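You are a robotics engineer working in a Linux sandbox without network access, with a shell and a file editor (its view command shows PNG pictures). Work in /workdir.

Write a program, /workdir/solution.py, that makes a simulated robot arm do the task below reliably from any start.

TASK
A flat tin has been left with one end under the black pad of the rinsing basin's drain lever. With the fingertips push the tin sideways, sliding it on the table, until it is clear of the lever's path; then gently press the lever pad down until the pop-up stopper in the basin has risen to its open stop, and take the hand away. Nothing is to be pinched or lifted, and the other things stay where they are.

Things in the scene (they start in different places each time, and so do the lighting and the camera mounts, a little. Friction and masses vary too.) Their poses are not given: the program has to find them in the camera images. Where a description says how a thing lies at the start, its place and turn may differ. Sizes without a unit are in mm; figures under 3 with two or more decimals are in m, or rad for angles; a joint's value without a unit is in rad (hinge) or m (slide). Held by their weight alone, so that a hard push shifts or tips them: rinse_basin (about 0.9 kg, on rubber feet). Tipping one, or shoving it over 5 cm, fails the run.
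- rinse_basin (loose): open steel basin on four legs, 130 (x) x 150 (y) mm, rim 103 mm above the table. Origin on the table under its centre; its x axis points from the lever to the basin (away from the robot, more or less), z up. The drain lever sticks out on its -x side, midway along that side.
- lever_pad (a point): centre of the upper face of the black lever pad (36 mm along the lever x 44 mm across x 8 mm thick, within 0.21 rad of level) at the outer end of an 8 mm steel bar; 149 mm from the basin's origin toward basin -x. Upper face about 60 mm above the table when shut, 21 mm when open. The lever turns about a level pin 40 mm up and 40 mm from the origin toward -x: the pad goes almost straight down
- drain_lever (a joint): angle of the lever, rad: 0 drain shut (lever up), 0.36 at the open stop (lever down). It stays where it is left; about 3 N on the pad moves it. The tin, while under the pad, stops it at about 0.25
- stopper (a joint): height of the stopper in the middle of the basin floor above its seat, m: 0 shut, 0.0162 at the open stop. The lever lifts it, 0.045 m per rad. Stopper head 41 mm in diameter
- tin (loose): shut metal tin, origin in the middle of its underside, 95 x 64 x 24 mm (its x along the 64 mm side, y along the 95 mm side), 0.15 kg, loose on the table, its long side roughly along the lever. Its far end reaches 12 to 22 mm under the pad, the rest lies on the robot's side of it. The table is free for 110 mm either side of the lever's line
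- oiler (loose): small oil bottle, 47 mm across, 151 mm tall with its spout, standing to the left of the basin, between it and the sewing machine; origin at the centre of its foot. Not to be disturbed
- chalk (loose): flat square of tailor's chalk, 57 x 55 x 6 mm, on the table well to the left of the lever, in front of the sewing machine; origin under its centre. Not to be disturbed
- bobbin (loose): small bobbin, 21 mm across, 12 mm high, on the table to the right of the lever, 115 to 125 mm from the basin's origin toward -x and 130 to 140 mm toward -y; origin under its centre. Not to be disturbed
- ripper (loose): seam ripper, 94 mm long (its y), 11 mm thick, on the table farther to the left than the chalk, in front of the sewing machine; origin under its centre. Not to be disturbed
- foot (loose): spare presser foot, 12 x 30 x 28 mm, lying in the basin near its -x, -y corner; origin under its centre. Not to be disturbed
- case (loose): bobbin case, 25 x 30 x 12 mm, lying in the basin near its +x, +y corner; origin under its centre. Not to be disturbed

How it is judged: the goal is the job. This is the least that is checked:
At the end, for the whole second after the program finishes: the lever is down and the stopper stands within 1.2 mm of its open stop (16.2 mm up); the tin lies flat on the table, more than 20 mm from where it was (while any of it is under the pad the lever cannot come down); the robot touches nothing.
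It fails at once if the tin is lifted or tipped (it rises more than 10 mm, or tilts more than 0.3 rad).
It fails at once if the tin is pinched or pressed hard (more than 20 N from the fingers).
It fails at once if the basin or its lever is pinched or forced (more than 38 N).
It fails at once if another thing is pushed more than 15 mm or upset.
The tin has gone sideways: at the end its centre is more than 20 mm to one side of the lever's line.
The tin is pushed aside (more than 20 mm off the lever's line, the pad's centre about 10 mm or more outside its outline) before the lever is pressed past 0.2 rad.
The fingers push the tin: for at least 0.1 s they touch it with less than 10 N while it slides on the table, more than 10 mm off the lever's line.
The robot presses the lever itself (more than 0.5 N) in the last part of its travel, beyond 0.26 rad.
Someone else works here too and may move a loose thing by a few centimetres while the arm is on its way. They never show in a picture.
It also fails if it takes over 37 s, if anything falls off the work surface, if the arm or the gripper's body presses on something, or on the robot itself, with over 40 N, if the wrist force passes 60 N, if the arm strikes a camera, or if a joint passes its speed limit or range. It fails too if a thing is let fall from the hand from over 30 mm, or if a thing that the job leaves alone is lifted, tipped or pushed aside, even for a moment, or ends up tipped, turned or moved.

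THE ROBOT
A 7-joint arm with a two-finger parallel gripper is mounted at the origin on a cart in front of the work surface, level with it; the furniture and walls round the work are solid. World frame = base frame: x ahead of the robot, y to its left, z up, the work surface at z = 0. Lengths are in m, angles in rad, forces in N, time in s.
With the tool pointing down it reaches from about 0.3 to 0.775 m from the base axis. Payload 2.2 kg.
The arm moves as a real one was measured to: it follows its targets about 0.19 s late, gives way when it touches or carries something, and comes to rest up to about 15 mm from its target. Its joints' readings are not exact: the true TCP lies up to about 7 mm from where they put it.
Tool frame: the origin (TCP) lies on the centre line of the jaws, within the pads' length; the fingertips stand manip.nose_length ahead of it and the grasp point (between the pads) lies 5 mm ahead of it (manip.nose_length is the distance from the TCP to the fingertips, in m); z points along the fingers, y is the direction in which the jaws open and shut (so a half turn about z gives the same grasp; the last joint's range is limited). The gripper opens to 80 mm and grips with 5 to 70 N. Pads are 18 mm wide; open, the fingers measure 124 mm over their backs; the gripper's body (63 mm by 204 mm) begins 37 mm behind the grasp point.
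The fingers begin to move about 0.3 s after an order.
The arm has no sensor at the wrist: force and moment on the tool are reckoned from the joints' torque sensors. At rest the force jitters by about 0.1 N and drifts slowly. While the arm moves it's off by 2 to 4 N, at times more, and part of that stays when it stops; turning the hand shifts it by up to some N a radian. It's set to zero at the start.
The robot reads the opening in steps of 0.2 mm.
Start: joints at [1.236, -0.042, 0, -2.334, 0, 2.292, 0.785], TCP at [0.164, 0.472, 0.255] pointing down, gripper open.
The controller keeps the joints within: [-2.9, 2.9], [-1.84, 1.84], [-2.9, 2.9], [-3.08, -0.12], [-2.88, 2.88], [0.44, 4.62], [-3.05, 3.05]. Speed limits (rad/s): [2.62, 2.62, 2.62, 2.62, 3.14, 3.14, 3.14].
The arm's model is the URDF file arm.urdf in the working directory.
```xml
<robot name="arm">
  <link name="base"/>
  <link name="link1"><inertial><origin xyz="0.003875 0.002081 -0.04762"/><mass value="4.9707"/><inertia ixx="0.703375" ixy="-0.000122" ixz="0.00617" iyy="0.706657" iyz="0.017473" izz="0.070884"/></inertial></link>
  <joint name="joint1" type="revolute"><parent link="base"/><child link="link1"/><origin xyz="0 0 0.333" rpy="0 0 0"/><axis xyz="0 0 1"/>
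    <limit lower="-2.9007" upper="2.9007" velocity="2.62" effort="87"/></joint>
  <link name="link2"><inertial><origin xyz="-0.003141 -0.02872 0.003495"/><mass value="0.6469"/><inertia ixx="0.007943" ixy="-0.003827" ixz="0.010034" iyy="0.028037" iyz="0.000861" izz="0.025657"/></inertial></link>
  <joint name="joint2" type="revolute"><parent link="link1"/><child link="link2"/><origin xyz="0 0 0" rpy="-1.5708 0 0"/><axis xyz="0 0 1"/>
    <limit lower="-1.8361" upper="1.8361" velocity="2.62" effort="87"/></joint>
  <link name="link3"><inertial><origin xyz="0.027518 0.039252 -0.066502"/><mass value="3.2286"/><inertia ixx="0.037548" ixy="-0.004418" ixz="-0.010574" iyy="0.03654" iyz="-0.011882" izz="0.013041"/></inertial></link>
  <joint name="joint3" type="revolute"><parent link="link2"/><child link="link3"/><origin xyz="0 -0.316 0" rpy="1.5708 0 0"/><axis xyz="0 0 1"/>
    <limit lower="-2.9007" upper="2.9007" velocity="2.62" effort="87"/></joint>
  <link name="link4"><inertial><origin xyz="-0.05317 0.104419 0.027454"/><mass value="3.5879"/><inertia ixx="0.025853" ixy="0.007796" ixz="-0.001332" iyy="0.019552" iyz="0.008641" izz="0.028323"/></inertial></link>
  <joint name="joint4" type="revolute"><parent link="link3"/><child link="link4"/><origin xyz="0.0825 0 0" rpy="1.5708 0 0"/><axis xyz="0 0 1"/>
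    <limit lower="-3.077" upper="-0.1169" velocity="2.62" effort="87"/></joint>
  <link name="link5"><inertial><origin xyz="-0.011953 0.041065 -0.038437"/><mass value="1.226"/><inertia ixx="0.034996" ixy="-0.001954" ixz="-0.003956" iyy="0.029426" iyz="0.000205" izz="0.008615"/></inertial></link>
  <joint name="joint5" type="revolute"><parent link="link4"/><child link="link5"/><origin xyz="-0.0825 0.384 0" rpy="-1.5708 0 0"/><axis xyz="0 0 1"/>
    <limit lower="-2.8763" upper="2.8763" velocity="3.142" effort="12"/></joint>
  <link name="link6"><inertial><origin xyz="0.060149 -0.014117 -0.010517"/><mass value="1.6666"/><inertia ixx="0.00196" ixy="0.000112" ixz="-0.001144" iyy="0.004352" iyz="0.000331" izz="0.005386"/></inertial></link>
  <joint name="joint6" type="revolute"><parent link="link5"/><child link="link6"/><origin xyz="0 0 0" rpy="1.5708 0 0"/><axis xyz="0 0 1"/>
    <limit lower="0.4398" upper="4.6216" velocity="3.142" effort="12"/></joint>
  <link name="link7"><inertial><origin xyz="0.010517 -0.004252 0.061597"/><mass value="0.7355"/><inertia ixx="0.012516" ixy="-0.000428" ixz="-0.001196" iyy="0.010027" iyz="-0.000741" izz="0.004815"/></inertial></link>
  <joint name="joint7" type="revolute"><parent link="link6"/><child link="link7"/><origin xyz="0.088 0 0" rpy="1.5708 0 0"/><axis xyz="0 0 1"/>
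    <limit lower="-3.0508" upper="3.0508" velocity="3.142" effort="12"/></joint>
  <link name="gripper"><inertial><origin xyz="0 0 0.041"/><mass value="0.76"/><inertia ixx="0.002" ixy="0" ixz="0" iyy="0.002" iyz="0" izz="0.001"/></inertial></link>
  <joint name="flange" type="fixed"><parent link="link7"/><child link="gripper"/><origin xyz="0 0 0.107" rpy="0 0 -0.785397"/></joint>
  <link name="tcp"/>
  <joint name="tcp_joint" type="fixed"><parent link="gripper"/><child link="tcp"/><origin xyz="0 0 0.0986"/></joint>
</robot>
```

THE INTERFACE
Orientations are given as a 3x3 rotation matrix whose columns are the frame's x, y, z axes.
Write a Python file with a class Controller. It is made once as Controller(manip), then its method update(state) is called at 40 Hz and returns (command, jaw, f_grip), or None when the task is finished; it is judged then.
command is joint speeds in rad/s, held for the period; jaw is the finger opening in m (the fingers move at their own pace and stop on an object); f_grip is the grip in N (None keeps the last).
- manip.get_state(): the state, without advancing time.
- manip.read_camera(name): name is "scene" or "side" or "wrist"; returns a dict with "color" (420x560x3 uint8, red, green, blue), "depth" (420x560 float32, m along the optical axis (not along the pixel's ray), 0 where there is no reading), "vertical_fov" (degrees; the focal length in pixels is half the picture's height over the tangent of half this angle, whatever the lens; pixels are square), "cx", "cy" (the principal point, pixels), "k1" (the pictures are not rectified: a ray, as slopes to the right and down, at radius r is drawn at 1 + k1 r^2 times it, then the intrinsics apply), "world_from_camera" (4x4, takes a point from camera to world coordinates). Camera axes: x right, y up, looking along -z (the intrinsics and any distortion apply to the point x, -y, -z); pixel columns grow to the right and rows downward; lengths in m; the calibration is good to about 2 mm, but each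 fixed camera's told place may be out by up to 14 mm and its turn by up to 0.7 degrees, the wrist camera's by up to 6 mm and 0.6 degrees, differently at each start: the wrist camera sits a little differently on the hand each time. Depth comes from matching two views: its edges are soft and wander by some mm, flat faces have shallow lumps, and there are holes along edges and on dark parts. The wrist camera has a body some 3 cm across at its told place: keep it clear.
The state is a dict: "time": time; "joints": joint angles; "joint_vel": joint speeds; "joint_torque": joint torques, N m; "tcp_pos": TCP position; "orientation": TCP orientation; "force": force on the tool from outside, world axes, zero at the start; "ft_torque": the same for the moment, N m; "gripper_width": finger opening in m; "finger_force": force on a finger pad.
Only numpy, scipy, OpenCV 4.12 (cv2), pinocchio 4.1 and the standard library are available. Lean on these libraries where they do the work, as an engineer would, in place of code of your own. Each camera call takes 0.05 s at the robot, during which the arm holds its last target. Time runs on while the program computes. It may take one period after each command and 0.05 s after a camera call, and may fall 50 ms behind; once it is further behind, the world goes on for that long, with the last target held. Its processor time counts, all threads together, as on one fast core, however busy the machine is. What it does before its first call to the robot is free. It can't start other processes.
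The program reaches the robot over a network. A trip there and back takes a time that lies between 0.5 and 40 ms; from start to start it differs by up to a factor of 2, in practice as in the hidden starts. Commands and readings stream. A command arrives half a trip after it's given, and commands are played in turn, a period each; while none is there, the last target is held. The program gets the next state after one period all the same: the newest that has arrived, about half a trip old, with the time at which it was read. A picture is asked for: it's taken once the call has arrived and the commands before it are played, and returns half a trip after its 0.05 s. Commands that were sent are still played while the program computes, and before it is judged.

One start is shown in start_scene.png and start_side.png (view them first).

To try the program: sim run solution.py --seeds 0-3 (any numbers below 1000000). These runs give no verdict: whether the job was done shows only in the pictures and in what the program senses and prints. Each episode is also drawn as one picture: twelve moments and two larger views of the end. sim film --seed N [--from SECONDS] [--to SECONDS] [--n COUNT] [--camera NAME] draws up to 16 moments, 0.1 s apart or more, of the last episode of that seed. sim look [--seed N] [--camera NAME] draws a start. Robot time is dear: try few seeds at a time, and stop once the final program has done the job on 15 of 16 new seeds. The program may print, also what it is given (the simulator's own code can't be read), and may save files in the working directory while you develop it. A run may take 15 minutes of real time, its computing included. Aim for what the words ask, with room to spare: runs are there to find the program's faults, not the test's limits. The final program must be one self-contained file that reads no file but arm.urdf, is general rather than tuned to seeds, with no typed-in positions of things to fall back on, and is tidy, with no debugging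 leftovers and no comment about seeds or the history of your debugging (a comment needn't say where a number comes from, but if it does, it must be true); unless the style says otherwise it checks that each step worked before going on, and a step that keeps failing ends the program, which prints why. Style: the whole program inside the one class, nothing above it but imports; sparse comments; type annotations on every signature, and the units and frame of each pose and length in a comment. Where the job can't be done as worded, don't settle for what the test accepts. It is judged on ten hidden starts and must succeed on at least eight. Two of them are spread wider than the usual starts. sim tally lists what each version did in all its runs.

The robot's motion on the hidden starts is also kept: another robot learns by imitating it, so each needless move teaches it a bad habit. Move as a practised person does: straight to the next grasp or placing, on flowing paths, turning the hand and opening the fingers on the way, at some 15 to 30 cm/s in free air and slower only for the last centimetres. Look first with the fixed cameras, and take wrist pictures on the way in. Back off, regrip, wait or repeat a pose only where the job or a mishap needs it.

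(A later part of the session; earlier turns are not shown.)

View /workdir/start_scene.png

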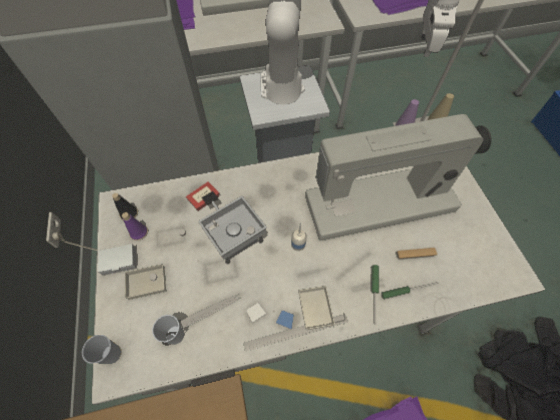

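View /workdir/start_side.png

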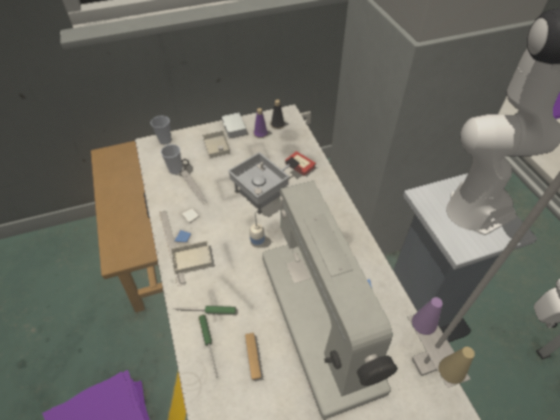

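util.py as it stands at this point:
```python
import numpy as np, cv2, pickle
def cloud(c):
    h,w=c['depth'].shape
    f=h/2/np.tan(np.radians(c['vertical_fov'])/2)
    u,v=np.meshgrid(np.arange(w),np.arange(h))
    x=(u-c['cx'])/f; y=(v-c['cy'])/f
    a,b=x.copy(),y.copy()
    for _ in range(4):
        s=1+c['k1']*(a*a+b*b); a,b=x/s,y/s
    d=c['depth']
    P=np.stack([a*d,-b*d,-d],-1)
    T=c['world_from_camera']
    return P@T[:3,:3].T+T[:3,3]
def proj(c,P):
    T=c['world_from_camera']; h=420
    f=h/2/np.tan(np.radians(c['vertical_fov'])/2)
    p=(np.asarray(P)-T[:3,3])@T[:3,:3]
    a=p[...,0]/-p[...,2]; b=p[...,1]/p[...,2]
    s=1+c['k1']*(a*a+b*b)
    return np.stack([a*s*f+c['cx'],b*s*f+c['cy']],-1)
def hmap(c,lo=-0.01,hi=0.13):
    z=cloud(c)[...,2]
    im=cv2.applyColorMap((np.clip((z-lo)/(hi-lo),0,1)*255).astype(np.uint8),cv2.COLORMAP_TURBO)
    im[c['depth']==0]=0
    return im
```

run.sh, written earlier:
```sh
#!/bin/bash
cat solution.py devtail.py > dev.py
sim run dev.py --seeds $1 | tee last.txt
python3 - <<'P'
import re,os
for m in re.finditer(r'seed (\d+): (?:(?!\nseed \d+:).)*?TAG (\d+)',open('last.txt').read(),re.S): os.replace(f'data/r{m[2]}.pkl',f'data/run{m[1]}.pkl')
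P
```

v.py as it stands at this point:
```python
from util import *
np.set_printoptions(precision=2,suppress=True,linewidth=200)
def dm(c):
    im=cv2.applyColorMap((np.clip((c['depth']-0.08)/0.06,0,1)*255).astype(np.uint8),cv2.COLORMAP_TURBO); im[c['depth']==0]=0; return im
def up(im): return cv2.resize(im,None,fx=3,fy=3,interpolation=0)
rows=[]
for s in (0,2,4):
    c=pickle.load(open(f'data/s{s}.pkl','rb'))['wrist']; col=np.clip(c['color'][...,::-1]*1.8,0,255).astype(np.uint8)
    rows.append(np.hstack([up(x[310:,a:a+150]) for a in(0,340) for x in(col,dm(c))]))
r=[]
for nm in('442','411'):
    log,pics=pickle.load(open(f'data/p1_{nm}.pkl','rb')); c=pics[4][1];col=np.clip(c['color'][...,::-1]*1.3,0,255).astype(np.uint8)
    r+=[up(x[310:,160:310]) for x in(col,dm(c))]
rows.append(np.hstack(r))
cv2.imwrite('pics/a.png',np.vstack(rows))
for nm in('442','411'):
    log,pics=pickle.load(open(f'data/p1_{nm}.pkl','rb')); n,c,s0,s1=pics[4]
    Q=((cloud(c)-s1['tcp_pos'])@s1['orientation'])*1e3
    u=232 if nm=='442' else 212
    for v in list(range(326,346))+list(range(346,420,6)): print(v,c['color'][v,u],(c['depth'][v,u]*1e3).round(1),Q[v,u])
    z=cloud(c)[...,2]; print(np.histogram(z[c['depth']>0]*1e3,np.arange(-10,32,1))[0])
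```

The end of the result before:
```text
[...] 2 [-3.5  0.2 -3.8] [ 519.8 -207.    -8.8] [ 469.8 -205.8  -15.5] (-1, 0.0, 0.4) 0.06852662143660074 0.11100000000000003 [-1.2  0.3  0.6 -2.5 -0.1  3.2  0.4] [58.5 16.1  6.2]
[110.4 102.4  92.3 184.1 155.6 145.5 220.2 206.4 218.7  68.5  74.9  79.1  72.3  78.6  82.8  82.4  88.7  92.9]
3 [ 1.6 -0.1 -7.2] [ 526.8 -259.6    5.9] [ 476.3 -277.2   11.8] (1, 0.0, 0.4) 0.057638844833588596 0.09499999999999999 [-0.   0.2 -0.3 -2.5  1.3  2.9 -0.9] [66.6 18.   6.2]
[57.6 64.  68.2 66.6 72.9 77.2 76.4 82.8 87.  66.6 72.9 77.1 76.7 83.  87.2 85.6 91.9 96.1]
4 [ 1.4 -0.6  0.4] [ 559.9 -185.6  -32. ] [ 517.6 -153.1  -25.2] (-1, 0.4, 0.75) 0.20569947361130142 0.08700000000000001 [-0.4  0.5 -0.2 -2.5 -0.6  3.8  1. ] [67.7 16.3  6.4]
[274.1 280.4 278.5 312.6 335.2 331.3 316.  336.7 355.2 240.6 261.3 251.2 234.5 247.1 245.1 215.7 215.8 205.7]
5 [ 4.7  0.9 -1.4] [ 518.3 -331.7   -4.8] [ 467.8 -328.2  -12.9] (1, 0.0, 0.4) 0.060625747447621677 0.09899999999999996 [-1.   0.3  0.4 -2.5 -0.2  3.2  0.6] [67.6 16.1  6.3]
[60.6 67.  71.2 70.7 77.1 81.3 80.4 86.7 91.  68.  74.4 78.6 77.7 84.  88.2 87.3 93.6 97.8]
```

```bash
cd /workdir; cat >> devtail.py <<'E'
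    def _withdraw(s,h,push=None):
        s.P('withdraw from',s._spot()*1e3,'F',s.state['force'],'trim',s.trim*1e3)
        if push is None and EXTRA: s.manip.read_camera('wrist')
        super()._withdraw(h,push)
EXTRA=True
E
./run.sh 0
```

```text
seed 0: ran (11.69 s, 0.05 s of it while the program computed)
  peaks (forces smoothed over 0.04 s; joint_speed as a share of its limit): {'wrist_N': 7.21, 'joint_speed': 0.25}
  printed:
    Done: the tin is aside and the lever is down.
    TAG 15924305 cal [-1.8  1.7 -7.2]
    0.00 scene pad [ 495.6 -333.6   -3.8] tin [ 450.1 -331.    -1. ]
    0.00 plan (1, 0.0, 0.4) cost 0.060 [ 457.2 -254.8   14. ] [ 450.4 -357.5   14. ]
    2.38 look 0 0 at [387.8  -3.7 171.2] table -2.5 pad [ 495.6 -333.6   -3.8] h 60.0 tin [ 450.1 -331.    -1. ] gap -5.4 aside -0.4
    3.06 look 0 1 at [ 426.7 -176.4  131.7] table -2.0 pad [ 495.6 -333.6   -3.8] h 60.0 tin [ 458.2 -331.1   -1.3] gap -13.5 aside 0.0
    3.83 look 1 1 at [ 455.4 -257.1   67.2] table -1.6 pad [ 500.6 -332.1   -0.3] h 55.3 tin [ 457.4 -330.8   -0.7] gap -6.9 aside 1.1
    5.88 withdraw from [ 459.8 -349.8   14.7] F [ 4.4 -3.1  2.4] trim [ 3.4 -5.4 -2.8]
    6.76 look 1 1 at [ 459.6 -356.8   77.7] table -1.5 pad [ 498.7 -334.5   -2. ] h 55.4 tin [ 457.  -424.     4.1] gap 16.9 aside -90.9
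    9.01 withdraw from [ 505.5 -334.    23.1] F [-0.6 -1.9  7.6] trim [ 7.8 -7.6 -5.8]
    9.81 look 1 1 at [ 513.4 -348.3   71.2] table -1.1 pad [ 501.8 -340.1   -0.7] h 21.2 tin [ 456.1 -427.3    3.6] gap 15.1 aside -87.8
seed 0 drawn, picture: /workdir/pics/film_9_0.png
1 run
```

```bash
cd /workdir; cat > an.py <<'E'
from util import *
import sys
np.set_printoptions(precision=1,suppress=True,linewidth=200)
R=pickle.load(open(f'data/run{sys.argv[1]}.pkl','rb')); L=R['log']
t=np.array([l['time'] for l in L]); tip=np.array([l['tip'] for l in L]); w=np.array([l['want'][:3] for l in L]); F=np.array([l['force'] for l in L]); tr=np.array([l['trim'] for l in L]); q=np.array([l['joints'] for l in L])
due=np.c_[[np.interp(t-.21,t,w[:,i]) for i in range(3)]].T
sp=np.linalg.norm(np.gradient(tip,t,axis=0),axis=1)
z=tip[:,2]-np.array([l['table'] for l in L])
P=[('speed',sp[:,None]*1e3,0,400,100),('z',np.c_[z,due[:,2]-tip[:,2]+z]*1e3,0,130,10),('err',(tip-due)*1e3,-12,12,4),('trim',tr*1e3,-18,18,6),('F',F,-10,10,2),('q',q,-3,4,1)]
H=190;im=np.full((H*len(P),1600,3),255,np.uint8);k=1550/t[-1];cols=[(0,0,255),(0,160,0),(255,0,0),(0,0,0),(200,0,200),(0,150,200),(200,150,0)]
for i,(n,y,lo,hi,g) in enumerate(P):
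    f=lambda v:i*H+H-5-(np.clip(v,lo,hi)-lo)/(hi-lo)*(H-15)
    for v in np.arange(lo,hi+1e-9,g): cv2.line(im,(40,int(f(v))),(1600,int(f(v))),(220,220,220)); cv2.putText(im,f'{v:g}',(0,int(f(v))+4),0,.35,(0,0,0))
    for s in range(int(t[-1])+1): cv2.line(im,(int(40+s*k),i*H),(int(40+s*k),i*H+H),(220,220,220)); cv2.putText(im,str(s),(int(42+s*k),i*H+H-5),0,.35,(0,0,0))
    for j in range(y.shape[1]): cv2.polylines(im,[np.c_[40+t*k,f(y[:,j])].astype(np.int32)],False,cols[j],1,cv2.LINE_AA)
    cv2.putText(im,n,(50,i*H+25),0,.6,(0,0,0))
cv2.imwrite('pics/a.png',im)
W=[p[2]['color'][...,::-1] for p in R['pics'][1:] if p[1]=='wrist']
while len(W)%4: W.append(W[0]*0)
cv2.imwrite('pics/b.png',cv2.resize(np.vstack([np.hstack(W[i:i+4]) for i in range(0,len(W),4)]),None,fx=.8,fy=.8))
E
python3 an.py 0
```

View /workdir/pics/a.png

View /workdir/pics/b.png

View /workdir/pics/film_9_0.png

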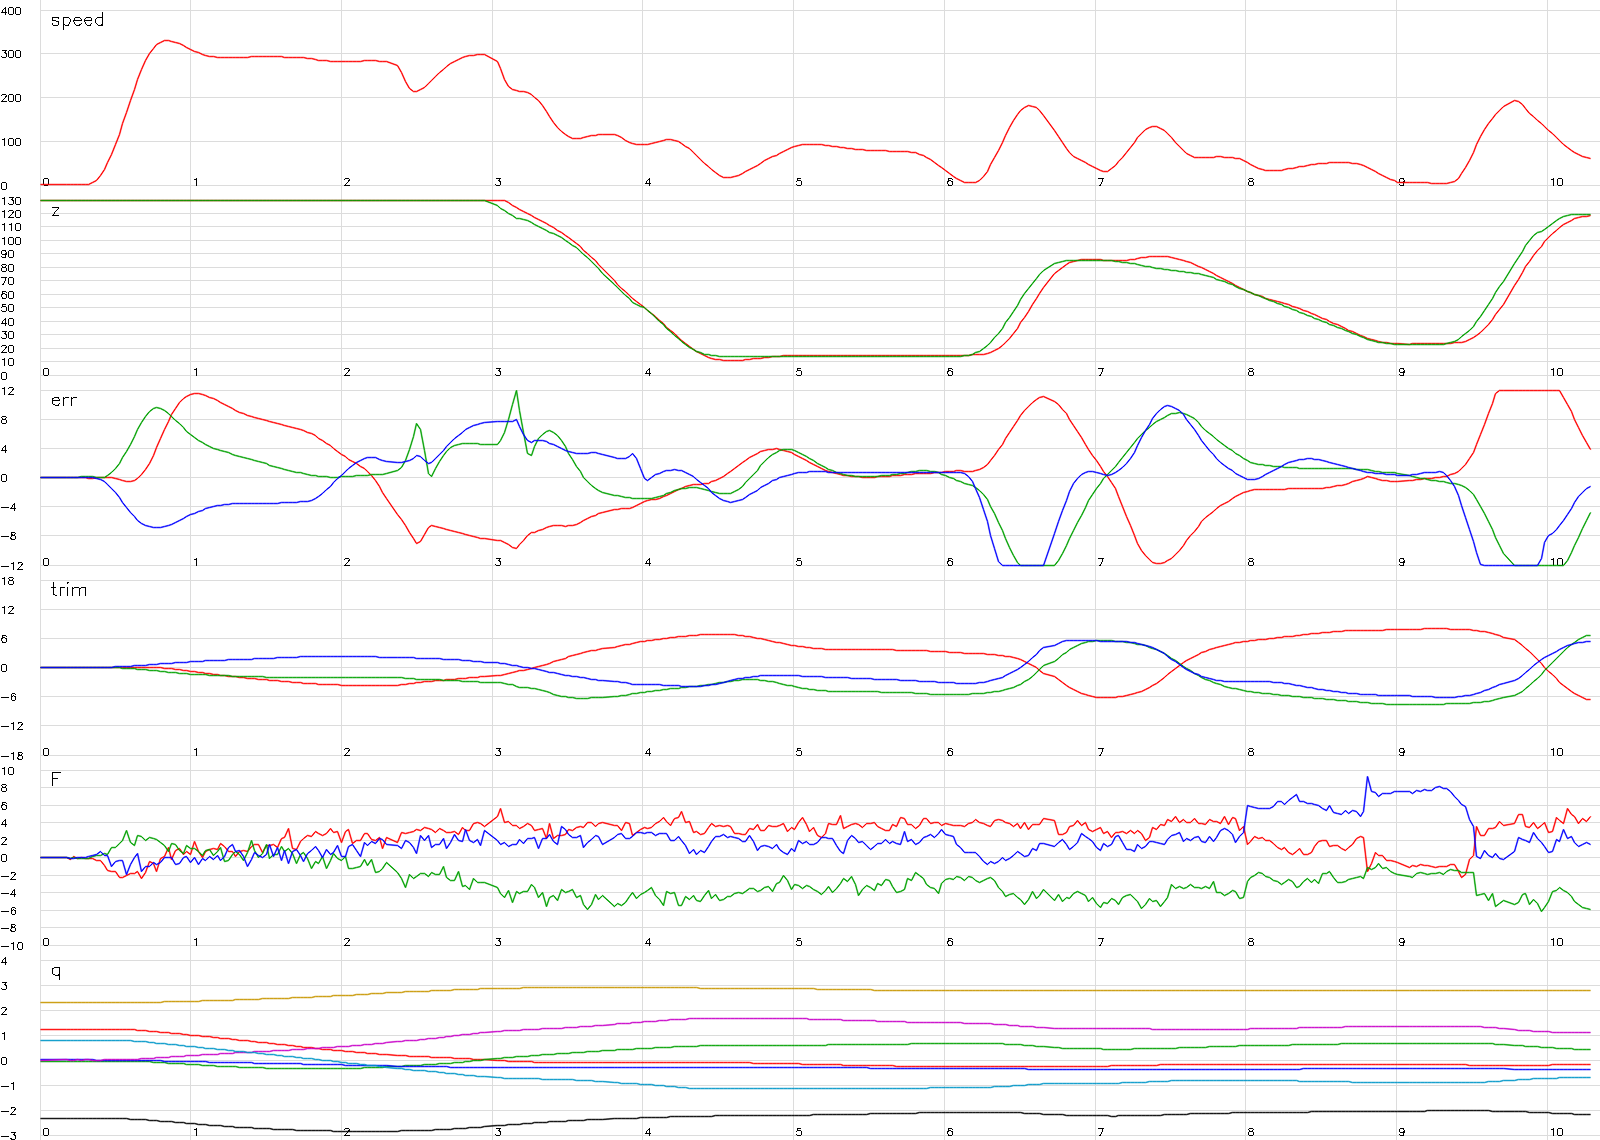

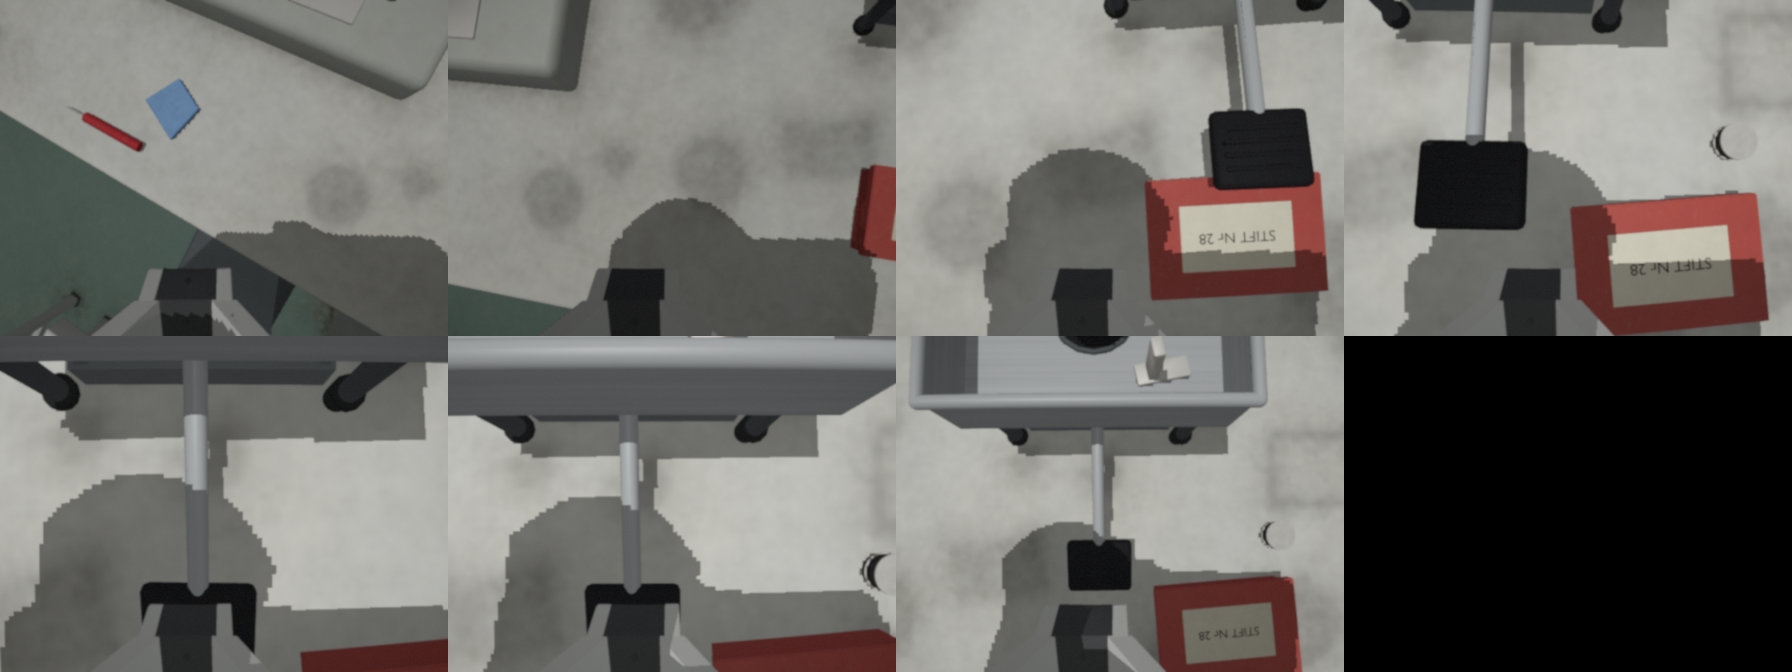

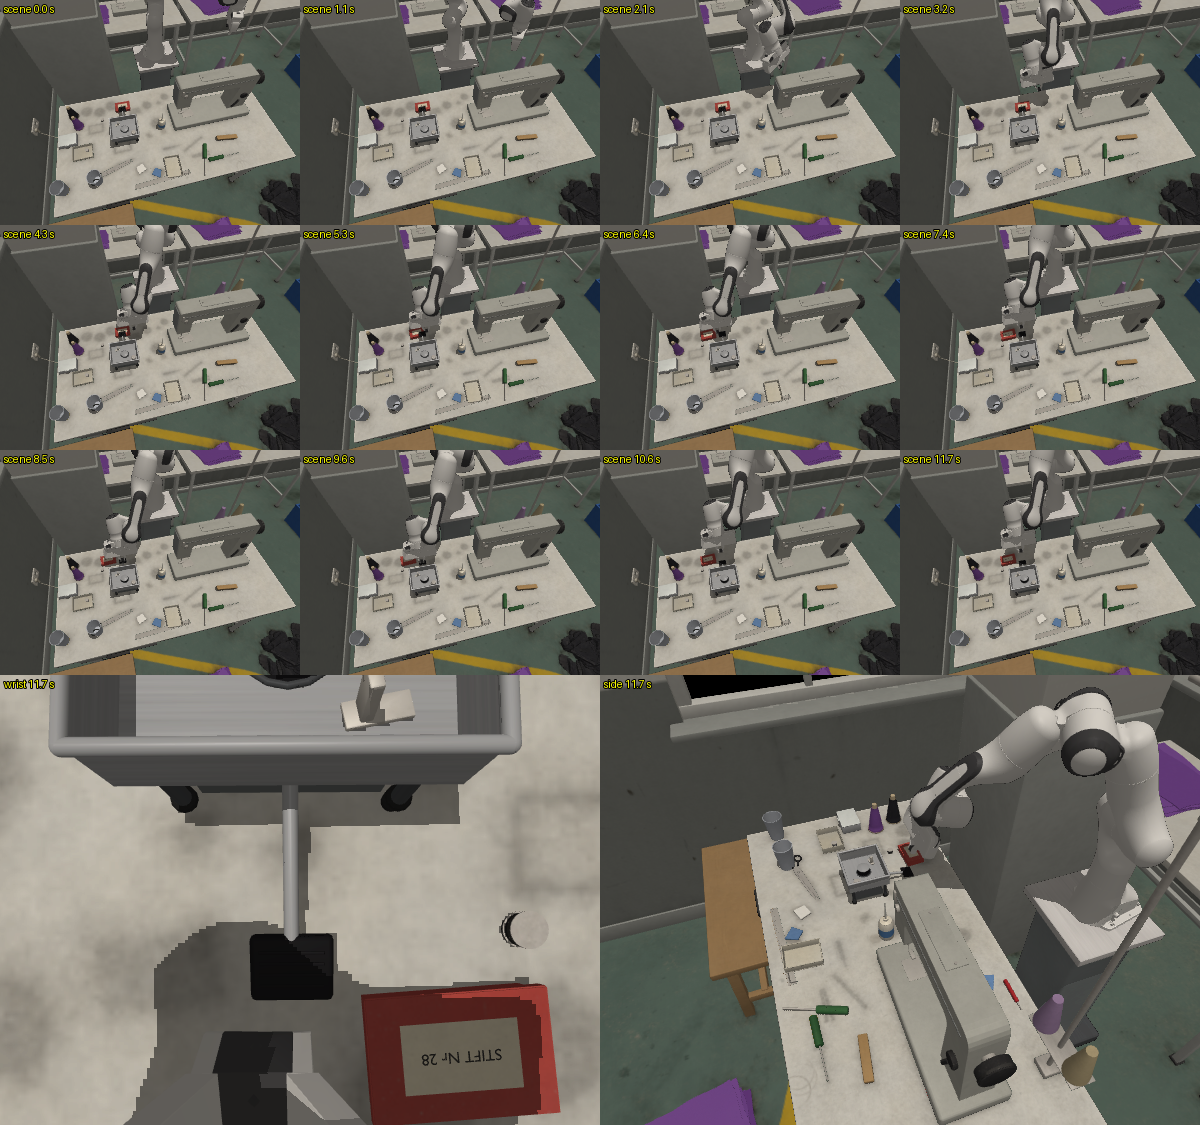

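```bash
cd /workdir; cat > fr.py <<'E'
from util import *
import sys, solution, pinocchio as pin
np.set_printoptions(precision=1,suppress=True,linewidth=200)
R=pickle.load(open(f'data/run{sys.argv[1]}.pkl','rb')); L=R['log']
t=np.array([l['time'] for l in L]); q=np.array([l['joints'] for l in L]); qc=np.array([l['qc'] for l in L]);v=np.array([l['joint_vel'] for l in L])
d=np.c_[[np.interp(t-.21,t,qc[:,i]) for i in range(7)]].T; vc=np.gradient(d,t,axis=0)
H=170;im=np.full((H*7,1600,3),255,np.uint8);k=1550/t[-1]
for i in range(7):
    f=lambda v:i*H+H/2-np.clip(v,-60,60)*1.4
    for x in range(-60,61,20): cv2.line(im,(40,int(f(x))),(1600,int(f(x))),(220,220,220) if x else (0,0,0))
    for s in range(int(t[-1])+1): cv2.line(im,(int(40+s*k),i*H),(int(40+s*k),i*H+H),(220,220,220))
    for y,c in(((d-q)[:,i]*1e3,(0,0,255)),(v[:,i]*150,(255,0,0)),(vc[:,i]*150,(0,160,0))): cv2.polylines(im,[np.c_[40+t*k,f(y)].astype(np.int32)],False,c,1,cv2.LINE_AA)
cv2.imwrite('pics/a.png',im)
for l in L:
    if 7.85<l['time']<8.15 or 8.65<l['time']<9.05: print(round(l['time'],3),(l['tip'][2]-l['table'])*1e3,l['force'])
E
python3 fr.py 0
```

View /workdir/pics/a.png

```text
7.858 70.79903056556518 [ 4.6 -4.4  3.3]
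7.883 69.29333190838102 [ 3.8 -4.2  3.1]
7.908 67.80668856561866 [ 4.6 -3.8  2.6]
7.933 66.34104581108556 [ 4.5 -3.9  1.8]
7.958 64.90124960608776 [ 3.1 -4.7  2.4]
7.983 63.49658966973201 [ 3.6 -4.6  2.8]
8.008 62.170683944408815 [ 1.4 -2.7  5.9]
8.033 60.98265586233996 [ 1.9 -2.3  5.9]
8.058 59.895979670499116 [ 2.4 -2.   5.7]
8.083 58.90146324709666 [ 2.2 -1.7  5.6]
8.108 57.98262013964141 [ 2.3 -1.8  5.6]
8.133 57.11338456901217 [ 1.9 -2.2  5.6]
8.658 34.61968710790713 [ 0.8 -2.8  5.4]
8.683 33.35062556724955 [ 1.1 -2.5  5.1]
8.708 32.09872261861725 [ 1.4 -2.4  5.4]
8.733 30.86907516701081 [ 2.2 -2.2  5.2]
8.758 29.674586429908903 [ 2.4 -2.2  4.7]
8.783 28.523268287054442 [ 2.2 -2.4  5.3]
8.808 27.455397746895333 [-1.6 -1.1  9.2]
8.833 26.547211364752535 [-0.6 -1.4  7.6]
8.858 25.723004798693992 [ 0.6 -1.1  7.4]
8.883 25.01972669588267 [ 0.2 -0.7  6.9]
8.908 24.43662223983271 [ 0.2 -1.3  7.3]
8.933 23.95678304055431 [-0.3 -1.1  7.3]
8.958 23.574782710884683 [-0.3 -1.6  7.3]
8.983 23.286026016775836 [-0.4 -1.8  7.6]
9.008 23.095343764379955 [-0.6 -1.9  7.6]
```

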